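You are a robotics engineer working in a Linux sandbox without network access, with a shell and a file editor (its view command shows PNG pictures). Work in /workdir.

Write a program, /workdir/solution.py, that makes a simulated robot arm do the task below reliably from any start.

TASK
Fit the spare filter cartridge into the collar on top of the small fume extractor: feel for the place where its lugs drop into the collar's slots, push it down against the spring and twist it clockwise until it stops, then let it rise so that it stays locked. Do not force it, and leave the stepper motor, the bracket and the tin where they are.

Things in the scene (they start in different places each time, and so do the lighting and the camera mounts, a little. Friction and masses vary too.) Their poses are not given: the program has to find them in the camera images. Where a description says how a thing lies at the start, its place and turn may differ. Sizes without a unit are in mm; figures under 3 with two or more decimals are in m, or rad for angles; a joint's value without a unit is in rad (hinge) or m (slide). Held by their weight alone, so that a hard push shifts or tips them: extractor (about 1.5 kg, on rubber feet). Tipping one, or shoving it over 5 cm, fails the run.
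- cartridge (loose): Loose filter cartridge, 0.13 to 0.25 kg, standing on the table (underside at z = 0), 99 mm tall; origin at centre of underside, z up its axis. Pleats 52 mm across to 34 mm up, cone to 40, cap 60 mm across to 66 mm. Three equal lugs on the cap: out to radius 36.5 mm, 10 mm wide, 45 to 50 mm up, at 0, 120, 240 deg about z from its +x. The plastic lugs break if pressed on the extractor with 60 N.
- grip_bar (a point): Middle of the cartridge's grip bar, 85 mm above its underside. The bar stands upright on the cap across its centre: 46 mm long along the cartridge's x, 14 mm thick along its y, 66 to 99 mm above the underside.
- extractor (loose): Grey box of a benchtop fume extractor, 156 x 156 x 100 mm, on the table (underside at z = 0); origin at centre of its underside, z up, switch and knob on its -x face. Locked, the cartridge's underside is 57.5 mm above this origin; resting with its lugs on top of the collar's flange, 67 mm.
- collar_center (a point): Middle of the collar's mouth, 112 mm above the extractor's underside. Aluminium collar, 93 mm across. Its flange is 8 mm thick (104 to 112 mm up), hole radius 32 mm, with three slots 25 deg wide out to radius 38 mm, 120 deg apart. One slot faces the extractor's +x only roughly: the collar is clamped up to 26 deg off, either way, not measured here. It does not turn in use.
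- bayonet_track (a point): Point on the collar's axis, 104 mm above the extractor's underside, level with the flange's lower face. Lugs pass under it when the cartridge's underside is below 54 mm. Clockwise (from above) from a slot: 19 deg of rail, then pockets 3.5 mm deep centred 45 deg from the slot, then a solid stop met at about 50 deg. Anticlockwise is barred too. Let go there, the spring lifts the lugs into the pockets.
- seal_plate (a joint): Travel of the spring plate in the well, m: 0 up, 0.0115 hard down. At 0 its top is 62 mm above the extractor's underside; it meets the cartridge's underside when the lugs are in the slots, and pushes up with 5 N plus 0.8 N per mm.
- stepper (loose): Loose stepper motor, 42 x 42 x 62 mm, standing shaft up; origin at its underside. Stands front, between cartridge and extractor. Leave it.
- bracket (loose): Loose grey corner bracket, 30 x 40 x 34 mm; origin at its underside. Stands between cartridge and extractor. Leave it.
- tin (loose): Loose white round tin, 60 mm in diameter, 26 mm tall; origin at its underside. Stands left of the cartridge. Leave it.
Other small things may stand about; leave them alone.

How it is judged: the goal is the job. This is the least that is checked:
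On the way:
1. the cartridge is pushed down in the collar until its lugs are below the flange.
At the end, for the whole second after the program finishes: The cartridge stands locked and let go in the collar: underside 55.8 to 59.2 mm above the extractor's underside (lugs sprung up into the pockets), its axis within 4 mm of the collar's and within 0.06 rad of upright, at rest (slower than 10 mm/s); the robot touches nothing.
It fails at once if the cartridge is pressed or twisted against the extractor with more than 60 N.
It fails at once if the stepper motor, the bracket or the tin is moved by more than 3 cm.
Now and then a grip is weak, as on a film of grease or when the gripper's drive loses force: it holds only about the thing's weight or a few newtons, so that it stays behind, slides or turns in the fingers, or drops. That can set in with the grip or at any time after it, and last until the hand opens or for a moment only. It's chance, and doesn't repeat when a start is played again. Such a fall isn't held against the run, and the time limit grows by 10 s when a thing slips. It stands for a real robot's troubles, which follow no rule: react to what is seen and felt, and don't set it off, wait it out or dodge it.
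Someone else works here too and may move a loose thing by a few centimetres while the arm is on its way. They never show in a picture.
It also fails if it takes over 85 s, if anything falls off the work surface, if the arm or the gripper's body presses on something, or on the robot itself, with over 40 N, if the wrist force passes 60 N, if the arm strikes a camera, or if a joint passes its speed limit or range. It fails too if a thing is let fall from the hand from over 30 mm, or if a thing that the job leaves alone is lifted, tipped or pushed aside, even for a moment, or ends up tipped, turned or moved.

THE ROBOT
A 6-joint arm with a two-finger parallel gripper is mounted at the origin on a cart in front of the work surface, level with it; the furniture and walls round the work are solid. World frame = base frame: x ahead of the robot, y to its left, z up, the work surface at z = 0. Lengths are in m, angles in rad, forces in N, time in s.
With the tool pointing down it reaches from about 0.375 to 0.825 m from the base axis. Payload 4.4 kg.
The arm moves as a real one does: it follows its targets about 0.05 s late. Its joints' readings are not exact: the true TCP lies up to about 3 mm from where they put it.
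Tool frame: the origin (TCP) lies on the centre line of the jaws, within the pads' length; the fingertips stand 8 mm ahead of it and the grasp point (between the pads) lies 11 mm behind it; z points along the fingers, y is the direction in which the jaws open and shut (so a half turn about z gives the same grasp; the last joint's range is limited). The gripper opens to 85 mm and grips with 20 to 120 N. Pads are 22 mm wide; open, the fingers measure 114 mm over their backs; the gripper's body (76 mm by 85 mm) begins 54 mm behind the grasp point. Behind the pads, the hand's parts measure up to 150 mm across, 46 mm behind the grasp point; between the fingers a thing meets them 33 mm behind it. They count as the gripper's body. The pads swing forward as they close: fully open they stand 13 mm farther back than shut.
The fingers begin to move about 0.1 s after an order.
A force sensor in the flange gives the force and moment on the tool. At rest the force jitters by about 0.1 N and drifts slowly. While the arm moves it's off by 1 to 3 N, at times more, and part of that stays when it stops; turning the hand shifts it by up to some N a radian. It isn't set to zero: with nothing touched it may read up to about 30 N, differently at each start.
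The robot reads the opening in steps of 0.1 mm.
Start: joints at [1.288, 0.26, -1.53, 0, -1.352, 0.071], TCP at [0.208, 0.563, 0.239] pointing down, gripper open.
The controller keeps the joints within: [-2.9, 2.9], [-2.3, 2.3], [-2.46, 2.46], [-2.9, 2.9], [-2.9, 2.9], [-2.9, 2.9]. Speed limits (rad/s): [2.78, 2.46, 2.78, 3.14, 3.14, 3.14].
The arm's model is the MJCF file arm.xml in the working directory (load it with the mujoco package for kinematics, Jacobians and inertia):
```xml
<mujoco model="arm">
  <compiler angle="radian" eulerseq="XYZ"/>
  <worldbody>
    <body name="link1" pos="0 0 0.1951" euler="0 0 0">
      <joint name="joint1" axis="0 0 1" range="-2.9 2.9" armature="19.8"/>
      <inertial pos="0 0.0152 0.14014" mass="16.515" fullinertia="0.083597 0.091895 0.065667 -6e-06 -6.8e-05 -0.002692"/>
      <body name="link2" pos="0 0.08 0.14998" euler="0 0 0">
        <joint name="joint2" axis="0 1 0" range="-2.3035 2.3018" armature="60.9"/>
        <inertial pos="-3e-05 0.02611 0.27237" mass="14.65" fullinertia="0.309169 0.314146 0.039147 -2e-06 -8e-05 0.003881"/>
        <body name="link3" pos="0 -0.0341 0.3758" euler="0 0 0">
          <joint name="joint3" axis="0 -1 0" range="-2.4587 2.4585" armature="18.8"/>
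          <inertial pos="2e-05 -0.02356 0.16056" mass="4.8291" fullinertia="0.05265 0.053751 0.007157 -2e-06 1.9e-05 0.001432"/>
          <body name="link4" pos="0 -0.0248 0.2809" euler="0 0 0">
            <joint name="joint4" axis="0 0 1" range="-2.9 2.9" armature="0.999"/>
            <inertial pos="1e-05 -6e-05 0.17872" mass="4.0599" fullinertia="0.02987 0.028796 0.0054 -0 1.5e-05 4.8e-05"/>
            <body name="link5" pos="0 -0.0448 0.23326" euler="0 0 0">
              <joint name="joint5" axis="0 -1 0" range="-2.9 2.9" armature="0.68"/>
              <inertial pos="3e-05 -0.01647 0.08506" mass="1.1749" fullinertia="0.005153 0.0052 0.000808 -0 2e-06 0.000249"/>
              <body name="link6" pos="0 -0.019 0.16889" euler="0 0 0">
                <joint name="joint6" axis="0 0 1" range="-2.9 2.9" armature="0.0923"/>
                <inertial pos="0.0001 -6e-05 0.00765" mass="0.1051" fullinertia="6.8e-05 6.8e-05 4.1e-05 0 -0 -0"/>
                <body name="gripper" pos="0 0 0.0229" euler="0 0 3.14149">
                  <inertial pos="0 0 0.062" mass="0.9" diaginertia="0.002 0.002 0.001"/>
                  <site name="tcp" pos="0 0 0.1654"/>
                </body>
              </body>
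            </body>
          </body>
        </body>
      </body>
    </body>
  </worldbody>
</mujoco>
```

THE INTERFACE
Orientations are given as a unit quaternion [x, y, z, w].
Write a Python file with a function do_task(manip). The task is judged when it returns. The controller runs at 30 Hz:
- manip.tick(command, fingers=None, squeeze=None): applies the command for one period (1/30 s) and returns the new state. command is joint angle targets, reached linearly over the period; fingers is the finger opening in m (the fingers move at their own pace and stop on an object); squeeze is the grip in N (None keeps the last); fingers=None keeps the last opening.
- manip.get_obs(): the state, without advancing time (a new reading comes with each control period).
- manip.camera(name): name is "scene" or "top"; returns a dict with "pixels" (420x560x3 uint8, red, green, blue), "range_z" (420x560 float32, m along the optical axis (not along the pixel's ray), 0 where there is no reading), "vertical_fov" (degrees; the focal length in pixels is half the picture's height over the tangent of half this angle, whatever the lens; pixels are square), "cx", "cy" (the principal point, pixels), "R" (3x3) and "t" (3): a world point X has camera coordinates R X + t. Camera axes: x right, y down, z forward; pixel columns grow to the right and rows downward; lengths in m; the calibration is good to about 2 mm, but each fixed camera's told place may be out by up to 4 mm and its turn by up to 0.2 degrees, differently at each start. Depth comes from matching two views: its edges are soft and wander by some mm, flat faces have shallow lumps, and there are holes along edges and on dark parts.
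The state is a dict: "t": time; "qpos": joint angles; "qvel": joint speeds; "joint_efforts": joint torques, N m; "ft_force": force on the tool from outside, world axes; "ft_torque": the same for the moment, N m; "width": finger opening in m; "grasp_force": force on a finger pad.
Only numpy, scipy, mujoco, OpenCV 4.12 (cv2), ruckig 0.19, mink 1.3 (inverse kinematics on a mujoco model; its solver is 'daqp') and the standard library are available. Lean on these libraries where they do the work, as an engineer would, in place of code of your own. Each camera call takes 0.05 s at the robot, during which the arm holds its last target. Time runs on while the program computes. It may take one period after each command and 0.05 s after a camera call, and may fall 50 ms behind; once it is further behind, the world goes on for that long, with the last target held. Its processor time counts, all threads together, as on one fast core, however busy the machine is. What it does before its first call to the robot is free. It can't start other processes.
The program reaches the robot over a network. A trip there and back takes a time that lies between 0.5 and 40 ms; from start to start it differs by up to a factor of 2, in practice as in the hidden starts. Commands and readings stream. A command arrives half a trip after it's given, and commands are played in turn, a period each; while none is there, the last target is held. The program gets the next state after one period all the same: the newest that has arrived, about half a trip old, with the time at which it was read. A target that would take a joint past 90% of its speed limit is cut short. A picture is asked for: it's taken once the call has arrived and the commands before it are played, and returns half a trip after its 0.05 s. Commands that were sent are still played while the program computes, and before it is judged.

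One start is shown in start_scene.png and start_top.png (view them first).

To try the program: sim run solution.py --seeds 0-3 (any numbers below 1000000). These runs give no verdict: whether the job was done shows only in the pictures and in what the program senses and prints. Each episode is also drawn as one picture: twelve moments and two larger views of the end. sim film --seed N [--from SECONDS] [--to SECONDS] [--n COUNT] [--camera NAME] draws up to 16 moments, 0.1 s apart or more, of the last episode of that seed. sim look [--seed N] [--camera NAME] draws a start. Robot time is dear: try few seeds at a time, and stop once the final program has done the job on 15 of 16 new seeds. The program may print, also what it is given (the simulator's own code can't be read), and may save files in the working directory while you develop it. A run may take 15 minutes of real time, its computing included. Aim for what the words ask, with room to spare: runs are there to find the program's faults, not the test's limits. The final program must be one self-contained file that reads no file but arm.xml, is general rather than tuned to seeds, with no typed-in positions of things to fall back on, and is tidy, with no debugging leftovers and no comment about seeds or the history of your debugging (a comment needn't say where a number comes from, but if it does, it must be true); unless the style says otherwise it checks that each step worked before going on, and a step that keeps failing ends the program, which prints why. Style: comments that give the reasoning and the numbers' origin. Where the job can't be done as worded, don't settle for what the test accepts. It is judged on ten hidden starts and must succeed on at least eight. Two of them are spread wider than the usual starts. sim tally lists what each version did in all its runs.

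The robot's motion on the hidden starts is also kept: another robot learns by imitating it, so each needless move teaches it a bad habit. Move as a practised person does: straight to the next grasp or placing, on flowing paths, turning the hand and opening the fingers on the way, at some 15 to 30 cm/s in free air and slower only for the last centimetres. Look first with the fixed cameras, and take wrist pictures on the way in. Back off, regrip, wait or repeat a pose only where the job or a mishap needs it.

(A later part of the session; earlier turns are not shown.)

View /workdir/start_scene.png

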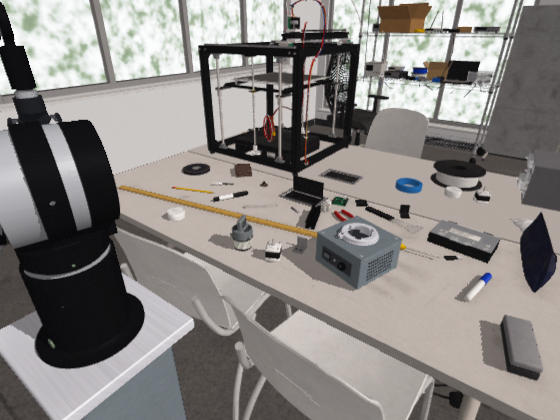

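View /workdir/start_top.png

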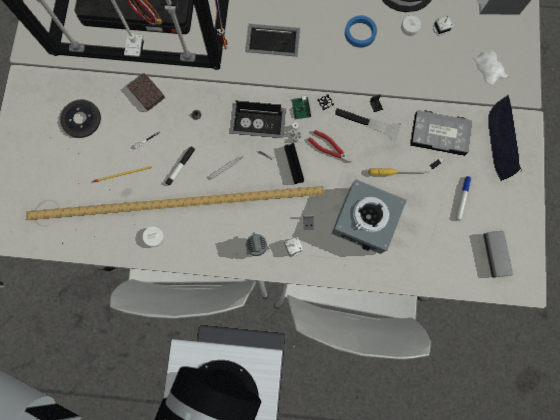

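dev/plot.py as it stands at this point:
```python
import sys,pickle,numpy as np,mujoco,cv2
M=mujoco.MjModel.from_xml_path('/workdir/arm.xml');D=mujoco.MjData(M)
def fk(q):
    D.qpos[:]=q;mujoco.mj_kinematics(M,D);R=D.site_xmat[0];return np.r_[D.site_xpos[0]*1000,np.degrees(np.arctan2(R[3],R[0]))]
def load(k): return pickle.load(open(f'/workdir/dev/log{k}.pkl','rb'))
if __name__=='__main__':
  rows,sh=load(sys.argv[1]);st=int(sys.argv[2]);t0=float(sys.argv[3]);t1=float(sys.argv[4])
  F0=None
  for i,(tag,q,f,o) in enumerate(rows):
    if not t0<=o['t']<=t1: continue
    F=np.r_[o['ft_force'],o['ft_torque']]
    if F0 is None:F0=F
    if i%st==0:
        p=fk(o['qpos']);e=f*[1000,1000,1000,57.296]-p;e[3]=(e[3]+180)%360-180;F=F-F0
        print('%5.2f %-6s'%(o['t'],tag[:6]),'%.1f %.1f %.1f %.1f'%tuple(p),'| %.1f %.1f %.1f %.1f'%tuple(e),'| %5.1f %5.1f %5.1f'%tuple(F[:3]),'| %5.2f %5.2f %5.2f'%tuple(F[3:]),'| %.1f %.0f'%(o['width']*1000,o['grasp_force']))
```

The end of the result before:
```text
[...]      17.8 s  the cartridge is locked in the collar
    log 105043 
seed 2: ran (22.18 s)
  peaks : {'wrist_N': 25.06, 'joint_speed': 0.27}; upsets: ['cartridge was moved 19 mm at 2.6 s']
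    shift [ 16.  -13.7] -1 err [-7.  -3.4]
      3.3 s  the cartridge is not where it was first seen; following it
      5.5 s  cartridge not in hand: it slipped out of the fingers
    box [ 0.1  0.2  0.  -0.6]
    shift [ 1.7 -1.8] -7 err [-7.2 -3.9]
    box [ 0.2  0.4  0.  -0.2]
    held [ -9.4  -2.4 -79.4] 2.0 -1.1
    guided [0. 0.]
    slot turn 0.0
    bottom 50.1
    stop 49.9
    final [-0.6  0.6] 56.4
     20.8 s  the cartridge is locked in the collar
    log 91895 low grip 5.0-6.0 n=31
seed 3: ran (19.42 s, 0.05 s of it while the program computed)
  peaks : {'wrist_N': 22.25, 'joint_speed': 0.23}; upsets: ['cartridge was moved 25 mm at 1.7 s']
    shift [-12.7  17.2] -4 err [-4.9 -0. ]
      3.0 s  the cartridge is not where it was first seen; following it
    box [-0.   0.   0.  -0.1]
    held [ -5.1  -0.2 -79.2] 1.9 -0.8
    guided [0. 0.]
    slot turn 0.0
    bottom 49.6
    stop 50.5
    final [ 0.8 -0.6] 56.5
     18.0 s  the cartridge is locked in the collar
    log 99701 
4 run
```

```bash
cd /workdir; python dev/plot.py 105043 2 10.5 18;  python dev/plot.py 91895 2 4.3 8.5; ls -t pics | head -4
```

```bash
cd /workdir; cp pics/$(ls -t pics | grep '_2.png' | head -1) dev/a.png
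```

View /workdir/dev/a.png

```text
10.52 lower  508.2 -469.0 149.9 68.0 | -0.0 -0.0 -1.0 0.0 |   0.0   0.0   0.0 |  0.00  0.00  0.00 | 13.2 51
10.58 lower  508.2 -469.0 149.3 68.0 | -0.0 0.0 -0.9 0.0 |  -0.1   0.5  -0.2 |  0.00  0.02  0.02 | 13.2 51
10.65 lower  508.2 -469.0 148.7 68.0 | -0.1 0.0 -0.9 0.0 |  -0.2   0.3  -0.2 |  0.02  0.00  0.01 | 13.2 51
10.72 lower  508.2 -469.0 148.1 68.0 | -0.1 0.0 -0.9 0.0 |  -0.5   0.1  -0.2 | -0.02  0.02  0.01 | 13.2 51
10.78 feel_f 508.2 -469.0 147.5 68.0 | -0.1 0.0 -0.9 0.0 |  -0.1   0.8  -0.4 |  0.02  0.01  0.01 | 13.2 51
10.85 feel_f 508.2 -469.0 146.9 68.0 | -0.1 0.0 -0.8 0.0 |  -0.3   0.6   0.0 |  0.01  0.00  0.01 | 13.2 51
10.92 feel_f 508.2 -469.0 146.5 68.0 | -0.1 0.0 -0.8 0.0 |   0.1   0.4  -0.2 | -0.00  0.02  0.01 | 13.2 51
10.98 feel_f 508.2 -469.0 146.0 68.0 | -0.1 0.0 -0.8 0.0 |  -0.1   0.2  -0.1 |  0.00  0.01 -0.00 | 13.2 51
11.05 feel_f 508.2 -469.0 145.5 68.0 | -0.1 0.0 -0.8 0.0 |  -0.3   0.5  -0.1 |  0.01 -0.00 -0.01 | 13.2 51
11.12 feel_f 508.2 -469.0 145.1 68.0 | -0.1 0.0 -0.8 0.0 |  -0.1   0.3  -0.3 | -0.00  0.02  0.00 | 13.2 51
11.18 feel_f 508.2 -469.0 144.6 68.0 | -0.1 0.0 -0.8 0.0 |  -0.2   0.3  -0.2 | -0.00  0.01  0.02 | 13.2 51
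11.25 feel_f 508.2 -469.0 144.1 68.0 | -0.1 0.0 -0.8 0.0 |  -0.1   0.2  -0.2 |  0.00  0.01 -0.00 | 13.2 51
11.32 feel_f 508.2 -469.0 143.6 68.0 | -0.1 0.0 -0.8 0.0 |  -0.2   0.5  -0.1 | -0.00  0.00  0.01 | 13.2 51
11.38 feel_f 508.2 -469.0 143.2 68.0 | -0.1 0.0 -0.8 0.0 |   0.1   0.1  -0.1 | -0.02  0.04  0.00 | 13.2 51
11.45 feel_f 508.2 -469.0 142.7 68.0 | -0.1 0.0 -0.8 0.0 |  -0.1  -0.1  -0.3 | -0.00  0.01 -0.01 | 13.2 51
11.52 feel_f 508.2 -469.0 142.2 68.0 | -0.1 0.0 -0.8 0.0 |   0.0  -0.2  -0.1 |  0.01 -0.00  0.00 | 13.2 51
11.58 feel_f 508.2 -469.0 141.8 68.0 | -0.1 0.0 -0.8 0.0 |   0.0   0.1  -0.2 | -0.00  0.00 -0.01 | 13.2 51
11.65 feel_f 508.2 -469.0 141.3 68.0 | -0.1 0.0 -0.8 0.0 |  -0.2  -0.1  -0.4 |  0.01  0.01  0.01 | 13.2 51
11.72 feel_f 508.2 -469.0 140.9 68.0 | -0.1 0.0 -0.8 0.0 |  -0.2  -0.4  -0.3 | -0.01  0.01  0.00 | 13.2 51
11.78 feel_f 508.2 -469.0 140.4 68.0 | -0.1 0.0 -0.8 0.0 |  -0.1   0.0  -0.7 | -0.00  0.01  0.00 | 13.2 51
11.85 feel_f 508.2 -469.0 139.9 68.0 | -0.1 0.0 -0.8 0.0 |  -0.5  -0.2  -0.0 | -0.01  0.01  0.01 | 13.2 51
11.92 feel_f 508.2 -469.0 139.5 68.0 | -0.1 0.0 -0.8 0.0 |  -1.4  -0.2   4.4 | -0.03  0.19  0.00 | 13.2 52
11.98 feel_f 508.3 -469.0 139.2 68.0 | -0.1 0.1 -1.0 0.0 |  -1.5  -0.3   4.4 |  0.05  0.30  0.00 | 13.2 52
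12.05 feel_f 508.3 -469.1 138.9 68.0 | -0.1 0.1 -1.1 0.0 |  -1.7   0.1   4.9 |  0.13  0.32  0.00 | 13.2 52
12.12 feel_f 508.3 -469.1 138.4 68.0 | -0.2 0.1 -1.2 0.0 |  -1.7   0.4   5.2 |  0.14  0.35  0.01 | 13.2 52
12.18 feel_f 508.3 -469.1 138.0 68.0 | -0.1 0.1 -1.2 0.0 |  -1.7   0.2   5.7 |  0.12  0.29  0.00 | 13.2 52
12.25 feel_f 508.3 -469.1 137.5 68.0 | -0.1 0.1 -1.1 0.0 |  -1.6   0.5   6.1 |  0.12  0.29  0.01 | 13.2 52
12.32 push   508.3 -469.1 137.0 68.0 | -0.2 0.1 -1.6 0.0 |  -2.0   0.3   6.7 |  0.14  0.35  0.01 | 13.2 52
12.38 push   508.3 -469.1 136.2 68.0 | -0.2 0.1 -1.7 0.0 |  -2.0   0.2   7.1 |  0.15  0.39  0.01 | 13.2 52
12.45 push   508.3 -469.1 135.3 68.0 | -0.2 0.1 -1.7 0.0 |  -2.2   0.5   8.5 |  0.18  0.41  0.02 | 13.2 52
12.52 push   508.4 -469.1 134.5 68.0 | -0.2 0.1 -1.8 0.0 |  -2.9   1.0   9.6 |  0.24  0.47  0.01 | 13.2 52
12.58 push   508.4 -469.1 133.6 68.0 | -0.2 0.2 -2.0 0.0 |  -2.7   1.4   9.5 |  0.26  0.52  0.01 | 13.2 52
12.65 push   508.4 -469.1 132.8 68.0 | -0.2 0.2 -2.0 0.0 |  -3.0   1.5  10.8 |  0.28  0.57  0.02 | 13.2 53
12.72 push   508.4 -469.1 131.9 68.0 | -0.2 0.2 -1.9 0.0 |  -3.6   1.1  11.3 |  0.31  0.60  0.03 | 13.2 53
12.78 push   508.4 -469.1 131.2 68.0 | -0.2 0.2 -1.8 0.0 |  -3.7   1.4  11.5 |  0.32  0.63  0.01 | 13.2 53
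12.85 push   508.4 -469.1 130.6 68.0 | -0.2 0.2 -1.8 0.0 |  -3.3   1.7  11.9 |  0.33  0.68 -0.00 | 13.2 53
12.92 push   508.4 -469.1 130.0 68.0 | -0.2 0.2 -1.8 0.0 |  -3.4   1.6  12.5 |  0.36  0.70  0.02 | 13.2 53
12.98 push   508.4 -469.2 129.5 68.0 | -0.2 0.2 -1.7 0.0 |  -3.3   1.2  12.5 |  0.36  0.72  0.01 | 13.2 53
13.05 push   508.4 -469.2 129.1 68.0 | -0.2 0.2 -1.7 0.0 |  -3.9   1.5  13.2 |  0.37  0.74  0.00 | 13.2 53
13.12 push   508.4 -469.2 128.7 68.0 | -0.2 0.2 -1.7 0.0 |  -3.6   1.8  13.3 |  0.38  0.76  0.00 | 13.2 53
13.18 push   508.4 -469.2 128.3 68.0 | -0.2 0.2 -1.7 0.0 |  -3.8   1.7  13.7 |  0.40  0.78  0.02 | 13.2 53
13.25 push   508.4 -469.2 128.0 68.0 | -0.3 0.2 -1.8 0.0 |  -4.2   2.1  21.0 |  0.51  0.91 -0.00 | 13.2 54
13.32 twist  508.5 -469.2 128.0 68.0 | -0.4 0.3 0.2 -0.2 |  -4.8   2.6  25.8 |  0.61  1.03  0.02 | 13.2 55
13.38 twist  508.6 -469.3 128.3 67.9 | -0.6 0.4 0.3 -0.9 |  -4.0   2.5  13.8 |  0.53  0.86  0.05 | 13.2 53
13.45 twist  508.6 -469.3 128.3 67.0 | -0.6 0.5 0.7 -1.0 |  -1.7   0.4  13.6 |  0.23  0.25  0.08 | 13.2 53
13.52 twist  508.6 -469.3 128.3 66.1 | -0.7 0.5 0.9 -1.0 |  -1.0   0.7  13.6 |  0.15  0.10  0.07 | 13.2 53
13.58 twist  508.6 -469.3 128.3 65.2 | -0.7 0.5 1.1 -1.1 |  -1.5   0.0  13.3 |  0.10  0.06  0.09 | 13.2 53
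13.65 twist  508.5 -469.2 128.3 64.3 | -0.6 0.4 1.1 -1.1 |   0.6  -0.5  12.9 | -0.04 -0.18  0.06 | 13.2 53
13.72 twist  508.3 -469.1 128.3 63.3 | -0.4 0.3 1.2 -1.4 |  -0.5  -0.8  12.8 | -0.11 -0.21  0.05 | 13.2 53
13.78 twist  508.3 -469.0 128.3 62.1 | -0.3 0.2 1.2 -1.8 |  -0.4  -0.7  13.0 | -0.06 -0.13  0.06 | 13.2 53
13.85 twist  508.2 -469.0 128.3 60.4 | -0.3 0.2 1.2 -2.3 |  -0.5   0.1  12.2 |  0.01 -0.04  0.07 | 13.2 53
13.92 twist  508.2 -469.0 128.3 58.3 | -0.2 0.1 1.2 -2.8 |  -1.5  -0.2  13.3 |  0.04  0.00  0.06 | 13.2 53
13.98 twist  508.2 -468.9 128.3 55.7 | -0.2 0.1 1.2 -2.9 |  -1.5   0.1  13.9 |  0.06 -0.01  0.07 | 13.2 53
14.05 twist  508.2 -468.9 128.3 53.1 | -0.2 0.1 1.2 -3.0 |  -1.4  -1.0  14.0 |  0.06  0.02  0.05 | 13.2 53
14.12 twist  508.2 -468.9 128.3 50.5 | -0.2 0.1 1.2 -3.0 |  -1.5  -0.6  13.1 |  0.05  0.03  0.06 | 13.2 53
14.18 twist  508.2 -468.9 128.3 47.8 | -0.2 0.1 1.2 -3.0 |  -0.6  -1.0  14.3 |  0.07  0.04  0.04 | 13.2 53
14.25 twist  508.2 -468.9 128.3 45.2 | -0.2 0.1 1.2 -3.0 |  -2.4  -1.1  14.5 |  0.07  0.04  0.05 | 13.2 53
14.32 twist  508.2 -468.9 128.3 42.5 | -0.2 0.1 1.2 -3.0 |  -3.0  -0.5  13.3 |  0.06  0.05  0.05 | 13.2 53
14.38 twist  508.2 -468.9 128.3 39.9 | -0.2 0.1 1.2 -3.0 |  -3.3  -0.9  13.8 |  0.06  0.05  0.05 | 13.2 53
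14.45 twist  508.2 -468.9 128.3 37.2 | -0.2 0.1 1.2 -3.0 |  -4.2   0.2  12.8 |  0.07  0.06  0.03 | 13.2 53
14.52 twist  508.2 -468.9 128.3 34.5 | -0.2 0.1 1.2 -2.9 |  -3.9  -0.1  13.1 |  0.06  0.06  0.04 | 13.2 53
14.58 twist  508.2 -468.9 128.3 32.0 | -0.2 0.1 1.2 -2.5 |  -3.9  -0.0  13.0 |  0.09  0.07  0.02 | 13.2 53
14.65 twist  508.2 -468.9 128.3 29.9 | -0.2 0.1 1.2 -2.0 |  -4.0  -0.7  13.4 |  0.12  0.12  0.05 | 13.2 53
14.72 twist  508.1 -468.9 128.3 28.2 | -0.2 0.1 1.2 -1.7 |  -4.5  -0.2  13.5 |  0.21  0.18  0.04 | 13.2 53
14.78 twist  508.2 -468.9 128.3 26.9 | -0.2 0.1 1.2 -1.4 |  -4.6  -0.2  13.2 |  0.25  0.24  0.03 | 13.2 53
14.85 twist  508.1 -468.9 128.3 25.8 | -0.2 0.1 1.2 -1.1 |  -5.1   0.7  13.8 |  0.31  0.25  0.04 | 13.2 53
14.92 twist  508.1 -468.9 128.3 24.9 | -0.2 0.1 1.2 -0.9 |  -5.4   1.0  13.3 |  0.34  0.28  0.05 | 13.2 53
14.98 twist  508.1 -468.9 128.3 24.1 | -0.2 0.1 1.2 -0.8 |  -5.2   0.5  13.6 |  0.33  0.28  0.03 | 13.2 53
15.05 twist  508.1 -468.9 128.3 23.5 | -0.2 0.1 1.2 -0.8 |  -5.6   0.7  13.2 |  0.34  0.28  0.03 | 13.2 53
15.12 twist  508.2 -468.9 128.3 22.9 | -0.2 0.1 1.2 -0.7 |  -5.8   0.2  13.3 |  0.33  0.26  0.03 | 13.2 53
15.18 twist  508.1 -468.9 128.3 22.3 | -0.2 0.1 1.2 -0.7 |  -5.5   0.1  12.9 |  0.33  0.27  0.03 | 13.2 53
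15.25 twist  508.1 -468.9 128.3 21.7 | -0.2 0.1 1.2 -0.7 |  -5.4   0.4  12.7 |  0.30  0.27  0.05 | 13.2 53
15.32 twist  508.1 -468.9 128.3 21.1 | -0.2 0.1 1.2 -0.7 |  -5.3   0.6  12.5 |  0.28  0.23  0.03 | 13.2 53
15.38 twist  508.1 -468.9 128.3 20.5 | -0.2 0.1 1.2 -0.7 |  -5.2  -0.3  13.4 |  0.26  0.30  0.09 | 13.2 53
15.45 twist  508.1 -468.9 128.3 19.9 | -0.2 0.1 1.2 -0.8 |  -7.7   0.4  13.4 |  0.35  0.65  0.17 | 13.2 53
15.52 twist  508.0 -468.8 128.3 19.3 | -0.1 0.1 1.2 -0.8 |  -8.3   0.7  13.3 |  0.27  0.77  0.30 | 13.2 53
15.58 twist  508.0 -468.8 128.4 18.7 | -0.1 0.0 1.1 -0.8 | -10.4   2.3   9.8 |  0.70  1.14  0.52 | 13.2 53
15.65 twist  508.0 -468.8 128.6 18.3 | -0.2 0.1 0.9 -0.3 |  -9.7   3.0   8.9 |  0.76  1.04  0.59 | 13.2 53
15.72 twist  508.0 -468.8 128.7 18.3 | -0.2 0.1 0.8 -0.1 |  -9.9   3.7   8.2 |  0.87  1.14  0.57 | 13.2 53
15.78 twist  508.0 -468.8 128.7 18.3 | -0.2 0.1 0.8 0.4 | -10.5   3.7   8.5 |  0.90  1.19  0.57 | 13.2 53
15.85 twist  508.1 -468.9 128.8 18.7 | -0.2 0.1 0.8 0.7 | -10.0   3.2  10.4 |  0.84  1.12  0.26 | 13.2 53
15.92 twist  508.1 -468.9 128.8 19.4 | -0.2 0.1 0.8 0.9 |  -8.3   1.9  11.7 |  0.58  0.84  0.04 | 13.2 53
15.98 twist  508.1 -468.9 128.8 20.2 | -0.3 0.1 0.7 0.8 |  -6.3  -0.2  12.7 |  0.23  0.38 -0.11 | 13.2 53
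16.05 twist  508.1 -468.9 128.8 20.9 | -0.3 0.1 0.7 0.6 |  -5.4  -0.6  12.7 |  0.13  0.14 -0.11 | 13.2 53
16.12 twist  508.1 -468.9 128.8 21.4 | -0.3 0.1 0.7 0.3 |  -5.0  -0.9  12.6 |  0.12  0.10 -0.12 | 13.2 53
16.18 twist  508.1 -468.9 128.8 21.6 | -0.3 0.1 0.7 0.1 |  -4.8  -0.6  12.9 |  0.09  0.06 -0.12 | 13.2 53
16.25 rise   508.1 -468.9 128.8 21.7 | -0.3 0.1 0.9 0.1 |  -4.8  -0.9  12.9 |  0.09  0.08 -0.14 | 13.2 53
16.32 rise   508.1 -468.9 128.9 21.7 | -0.3 0.1 1.5 0.1 |  -4.8  -0.2  12.8 |  0.17  0.14 -0.12 | 13.2 53
16.38 rise   508.1 -468.9 129.3 21.7 | -0.3 0.1 1.7 0.0 |  -4.4  -1.1  12.4 |  0.04  0.04 -0.13 | 13.2 53
16.45 rise   508.0 -468.8 129.8 21.7 | -0.2 0.1 1.8 0.0 |  -3.4  -1.8  11.9 | -0.13 -0.19 -0.12 | 13.2 53
16.52 rise   508.0 -468.8 130.4 21.7 | -0.1 0.0 2.0 0.0 |  -2.9  -2.7  11.3 | -0.34 -0.42 -0.11 | 13.2 53
16.58 rise   507.9 -468.7 130.8 21.7 | -0.0 -0.1 2.2 0.0 |  -2.0  -3.1  10.8 | -0.48 -0.60 -0.08 | 13.2 53
16.65 rise   507.9 -468.7 131.6 21.7 | -0.0 -0.1 1.9 0.0 |  -2.5  -2.2  10.5 | -0.28 -0.45 -0.05 | 13.2 53
16.72 leave  508.0 -468.8 132.2 21.7 | -0.1 -0.0 1.2 0.0 |  -3.6  -1.3  10.3 | -0.13 -0.22 -0.08 | 13.2 53
16.78 leave  508.0 -468.8 132.3 21.7 | -0.1 0.0 1.1 0.0 |  -3.9  -1.5  10.0 | -0.06 -0.18 -0.07 | 13.2 53
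16.85 leave  507.9 -468.7 132.2 21.7 | -0.1 -0.1 1.2 0.0 |  -5.0  -0.5   0.9 |  0.06  0.07 -0.05 | 17.9 0
16.92 leave  507.3 -468.2 132.3 21.7 | 0.5 -0.5 1.2 0.0 |  -4.4  -0.8   1.5 |  0.05  0.07 -0.05 | 27.8 0
16.98 leave  507.3 -468.2 133.1 21.7 | 0.6 -0.6 0.5 0.0 |  -5.2  -0.8   1.5 |  0.05  0.08 -0.05 | 33.9 0
17.05 leave  508.2 -468.9 134.8 21.7 | -0.3 0.2 -0.1 0.0 |  -4.4  -0.7   1.1 |  0.04  0.06 -0.04 | 34.0 0
17.12 leave  508.8 -469.5 137.1 21.7 | -1.0 0.7 0.6 0.0 |  -4.3  -0.6   0.7 |  0.05  0.04 -0.03 | 34.0 0
17.18 leave  508.9 -469.5 140.2 21.7 | -1.0 0.7 2.9 0.0 |  -4.4   0.0   0.3 |  0.06  0.05 -0.04 | 34.0 0
17.25 leave  508.5 -469.2 145.1 21.8 | -0.7 0.4 5.6 -0.0 |  -4.6  -0.7  -0.1 |  0.04  0.06 -0.05 | 34.0 0
17.32 leave  508.2 -469.0 151.9 21.8 | -0.4 0.2 7.5 -0.0 |  -3.9  -1.1  -0.4 |  0.05  0.07 -0.05 | 34.0 0
17.38 leave  508.1 -468.8 160.1 21.8 | -0.2 0.1 8.4 -0.0 |  -4.8  -1.0  -0.6 |  0.03  0.07 -0.05 | 34.0 0
17.45 leave  508.0 -468.8 168.6 21.8 | -0.2 0.0 8.1 -0.0 |  -4.5  -0.3   2.0 |  0.04  0.07 -0.05 | 34.0 0
17.52 leave  508.0 -468.8 176.6 21.8 | -0.2 0.0 6.8 -0.0 |  -3.8  -0.5   1.1 |  0.05  0.06 -0.05 | 34.0 0
17.58 leave  508.0 -468.8 183.0 21.8 | -0.2 0.0 4.6 -0.0 |  -4.2  -0.3   1.3 |  0.04  0.05 -0.04 | 34.0 0
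17.65 leave  508.0 -468.8 187.1 21.8 | -0.1 -0.0 2.4 -0.0 |  -4.9  -1.0   1.3 |  0.05  0.07 -0.03 | 34.0 0
17.72 leave  507.8 -468.7 188.9 21.8 | -0.0 -0.1 1.1 -0.0 |  -4.2  -0.1   0.9 |  0.05  0.07 -0.04 | 34.0 0
 4.33 pick   506.6 13.4 78.3 19.1 | -0.2 -0.1 -0.3 -0.0 |   0.0   0.0   0.0 |  0.00  0.00  0.00 | 60.0 0
 4.39 pick   506.5 13.4 78.0 19.1 | -0.1 -0.1 -0.0 -0.0 |  -0.1  -0.0   0.2 |  0.01 -0.01  0.01 | 59.5 0
 4.46 pick   506.4 13.4 77.8 19.1 | -0.0 -0.1 0.2 -0.0 |  -0.1   0.3   0.4 |  0.01 -0.00  0.02 | 50.5 0
 4.53 pick   506.3 13.4 77.7 19.1 | 0.1 -0.1 0.3 -0.0 |   0.1   0.3   0.2 | -0.00 -0.00 -0.01 | 40.6 0
 4.59 pick   506.3 13.4 77.7 19.1 | 0.1 -0.1 0.3 -0.0 |  -0.0   0.3   0.3 | -0.01 -0.02  0.01 | 30.5 0
 4.66 pick   506.3 13.4 77.7 19.1 | 0.1 -0.1 0.3 -0.0 |   0.1   0.4   0.5 | -0.00  0.01 -0.00 | 20.5 0
 4.72 pick   506.4 13.4 77.8 19.1 | 0.0 -0.1 0.2 -0.0 |  -0.4   0.2  13.3 |  0.10  0.09  0.02 | 13.2 50
 4.79 pick   506.4 13.4 77.8 19.1 | 0.0 -0.1 0.2 -0.0 |  -0.1   0.7  13.0 |  0.10  0.12  0.04 | 13.2 50
 4.86 carry  506.4 13.4 77.8 19.1 | 0.0 -0.1 0.4 -0.0 |   0.2   0.6  12.6 |  0.13  0.12  0.03 | 13.2 50
 4.92 carry  506.3 13.4 77.7 19.1 | 0.0 -0.1 1.4 -0.0 |   0.2   0.8   0.6 |  0.18  0.03  0.01 | 13.2 49
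 4.99 carry  506.4 13.4 78.4 19.1 | -0.0 -0.1 3.6 -0.0 |   0.7  -0.2  -1.8 | -0.08 -0.16  0.02 | 13.9 11
 5.06 carry  505.4 13.2 80.7 19.1 | 1.0 0.0 6.5 -0.0 |  -0.3  -0.4  -2.1 | -0.08 -0.06 -0.00 | 13.9 7
 5.12 carry  505.3 13.2 86.0 19.1 | 1.1 0.0 9.0 -0.0 |  -0.1  -1.3  -2.3 | -0.06 -0.03 -0.00 | 13.9 6
 5.19 carry  505.8 13.3 94.4 19.1 | 0.6 -0.0 11.1 -0.0 |   0.2  -0.2  -2.5 | -0.02 -0.01 -0.00 | 13.9 5
 5.26 carry  506.4 13.4 105.5 19.1 | -0.0 -0.1 13.2 -0.0 |   0.6   0.1  -0.7 | -0.02 -0.03  0.01 | 13.8 4
 5.33 carry  506.7 13.4 118.7 19.1 | -0.3 -0.1 15.7 -0.0 |   0.5   0.5  -1.5 |  0.03 -0.01  0.00 | 4.6 0
 5.39 check_ 506.6 13.4 133.9 19.1 | -0.2 -0.1 12.7 -0.0 |  -1.0   1.7  -0.5 |  0.01 -0.02 -0.00 | 0.0 0
 5.46 check_ 507.1 13.5 146.6 19.1 | -0.7 -0.2 6.7 -0.0 |  -0.6  -0.5   0.5 |  0.01 -0.01 -0.00 | 0.0 0
 5.53 check_ 507.0 13.4 153.5 19.1 | -0.6 -0.2 1.2 -0.0 |  -1.4   0.2   0.8 |  0.02 -0.00 -0.00 | 0.0 0
 5.59 find_a 506.5 13.4 154.6 19.1 | -0.1 -0.1 0.1 -0.0 |  -1.2   0.6  -1.1 |  0.01  0.04  0.00 | 0.0 0
 5.66 find_a 506.3 13.1 154.6 19.1 | 0.1 0.1 0.1 0.0 |  -0.3   0.2  -0.3 |  0.02 -0.02  0.00 | 0.5 0
 5.72 find_a 506.2 12.9 154.6 19.0 | 0.2 0.3 0.1 0.0 |  -0.2   0.1  -0.1 |  0.01 -0.01  0.00 | 9.6 0
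 5.79 find_a 506.2 12.9 154.6 19.0 | 0.2 0.3 0.1 0.0 |  -0.3   0.1  -0.3 |  0.01  0.01 -0.01 | 19.5 0
 5.86 find_a 506.2 12.9 154.6 19.0 | 0.2 0.3 0.1 0.0 |  -0.4  -0.1  -0.1 |  0.01 -0.01  0.01 | 29.5 0
 5.92 find_a 506.2 12.9 154.6 19.0 | 0.2 0.3 0.1 0.0 |  -0.7  -0.0   0.1 |  0.02 -0.02 -0.00 | 39.5 0
 6.08 pick   506.1 12.9 154.6 19.0 | 0.2 0.3 0.1 0.0 |  -0.2  -0.1   0.0 |  0.01 -0.01 -0.02 | 46.0 0
 6.14 pick   506.1 12.9 154.6 19.0 | 0.2 0.3 -0.3 0.1 |  -0.5   0.1  -0.2 |  0.01 -0.01  0.02 | 46.0 0
 6.21 pick   506.1 12.9 154.4 19.1 | 0.2 0.4 -1.7 0.2 |  -0.3   0.1  -0.1 | -0.00 -0.02  0.02 | 46.0 0
 6.28 pick   507.0 13.0 153.3 19.3 | -0.8 0.3 -3.9 0.5 |   0.1  -0.9   0.1 |  0.02 -0.02 -0.00 | 46.0 0
 6.34 pick   507.4 13.2 150.1 19.8 | -1.3 0.3 -5.6 0.7 |  -0.1   0.7   0.1 |  0.01 -0.01  0.01 | 46.0 0
 6.41 pick   506.9 13.5 144.8 20.5 | -0.9 0.1 -5.9 0.8 |  -0.5  -0.2  -0.2 |  0.01 -0.00 -0.00 | 46.0 0
 6.47 pick   506.0 13.7 138.5 21.2 | -0.2 0.1 -5.3 0.8 |   0.1   0.7   0.2 |  0.01 -0.01 -0.02 | 46.0 0
 6.54 pick   505.4 13.8 132.6 22.0 | 0.3 0.0 -4.3 0.7 |   1.0  -0.3  -0.2 | -0.01  0.01 -0.00 | 46.0 0
 6.61 pick   505.2 13.9 127.9 22.7 | 0.4 0.0 -2.9 0.5 |  -0.4  -0.3  -1.5 | -0.01  0.01 -0.01 | 46.0 0
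 6.67 pick   505.3 13.9 124.8 23.1 | 0.2 -0.0 -1.4 0.3 |  -0.4   0.0  -1.1 |  0.01  0.02 -0.00 | 46.0 0
 6.74 pick   505.6 14.0 123.7 23.4 | -0.1 -0.0 -0.7 0.1 |   0.5   0.2  -0.6 |  0.01 -0.00  0.00 | 46.0 0
 6.89 pick   505.9 14.1 123.6 23.5 | -0.5 -0.1 -0.6 -0.0 |   0.5   0.1   0.0 |  0.01  0.02  0.02 | 46.0 0
 6.96 pick   506.0 14.1 123.6 23.5 | -0.5 -0.2 -0.9 -0.0 |   0.3   0.3  -0.1 |  0.01  0.02 -0.01 | 46.0 0
 7.03 pick   506.2 14.1 123.4 23.5 | -0.6 -0.2 -2.0 -0.0 |   0.3   0.5   0.1 |  0.01  0.02 -0.01 | 46.0 0
 7.09 pick   506.0 14.1 122.0 23.5 | -0.3 -0.3 -3.2 -0.0 |  -0.1  -0.0   0.2 |  0.01  0.03  0.00 | 46.0 0
 7.16 pick   505.7 14.1 119.0 23.5 | 0.1 -0.4 -4.6 -0.0 |   0.3   0.1   0.9 |  0.01  0.01 -0.01 | 46.0 0
 7.22 pick   505.6 14.1 114.3 23.5 | 0.4 -0.6 -5.7 -0.0 |  -0.3   0.2   0.3 |  0.00  0.02 -0.00 | 46.0 0
 7.29 pick   505.7 14.0 108.4 23.5 | 0.6 -0.7 -6.2 -0.1 |  -0.5  -0.5   0.8 |  0.01  0.02  0.00 | 46.0 0
 7.36 pick   505.9 13.7 101.8 23.5 | 0.7 -0.6 -6.2 -0.0 |  -0.4   0.9   0.3 | -0.01  0.01 -0.00 | 46.0 0
 7.42 pick   506.2 13.3 95.2 23.5 | 0.6 -0.4 -5.8 -0.0 |  -0.5  -1.0  -0.6 |  0.02  0.02 -0.01 | 46.0 0
 7.49 pick   506.6 13.0 89.2 23.5 | 0.5 -0.2 -5.0 -0.0 |   0.1   0.2  -0.2 |  0.01 -0.01 -0.00 | 46.0 0
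 7.56 pick   506.9 12.8 84.2 23.4 | 0.3 -0.1 -3.6 0.0 |   0.1  -0.1   0.0 |  0.00 -0.01 -0.01 | 46.0 0
 7.62 pick   507.1 12.7 80.9 23.4 | 0.1 -0.1 -2.1 0.0 |  -0.2  -0.2  -0.4 |  0.01  0.01 -0.01 | 46.0 0
 7.69 pick   507.4 12.6 79.1 23.4 | -0.1 -0.0 -1.0 0.0 |  -0.4  -0.1  -0.6 |  0.02  0.02 -0.01 | 46.0 0
 7.76 pick   507.5 12.6 78.6 23.4 | -0.2 -0.0 -0.6 0.0 |  -0.4  -0.1  -0.6 |  0.03  0.01 -0.00 | 46.0 0
 7.83 pick   507.6 12.6 78.6 23.4 | -0.3 -0.1 -0.6 0.0 |  -0.3   0.2  -0.5 |  0.01  0.02 -0.01 | 46.0 0
 7.89 pick   507.6 12.7 78.5 23.4 | -0.3 -0.1 -0.5 0.0 |  -0.1  -0.2  -0.5 |  0.00  0.02 -0.01 | 45.5 0
 7.96 pick   507.5 12.6 78.3 23.4 | -0.2 -0.0 -0.3 0.0 |  -0.2  -0.1  -0.2 | -0.01  0.02  0.00 | 36.5 0
 8.03 pick   507.3 12.6 77.9 23.4 | 0.0 -0.0 0.1 0.0 |  -0.0  -0.1  -0.1 |  0.01  0.02 -0.02 | 26.5 0
 8.09 pick   507.1 12.6 77.7 23.4 | 0.2 -0.0 0.3 0.0 |  -1.8   3.1   1.9 |  0.42  0.24 -0.02 | 16.5 1
 8.16 pick   507.1 12.6 77.6 23.5 | 0.2 0.0 0.4 -0.0 |  -0.1  -2.4  14.1 | -0.46 -0.02 -0.02 | 13.2 51
 8.22 carry  507.1 12.6 77.6 23.5 | 0.2 0.0 0.4 -0.0 |  -0.1  -2.6  13.6 | -0.43 -0.00 -0.04 | 13.2 51
 8.29 carry  507.2 12.6 77.6 23.5 | 0.2 0.0 0.9 -0.0 |   0.1  -2.3  13.6 | -0.43 -0.01 -0.05 | 13.2 51
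 8.36 carry  507.2 12.6 77.8 23.5 | 0.1 -0.0 2.5 -0.0 |  -0.9   0.5  -2.7 |  0.04  0.06 -0.01 | 13.2 49
 8.43 carry  507.0 12.6 78.9 23.5 | 0.3 0.0 5.4 -0.0 |   1.0  -0.3  -2.4 |  0.01 -0.04 -0.01 | 13.2 49
 8.49 carry  505.7 12.4 82.3 23.4 | 1.6 0.2 8.7 -0.0 |   0.4  -1.0  -3.6 |  0.01  0.07 -0.01 | 13.2 49
film_27_3.png
film_27_2.png
film_27_1.png
film_27_0.png
```

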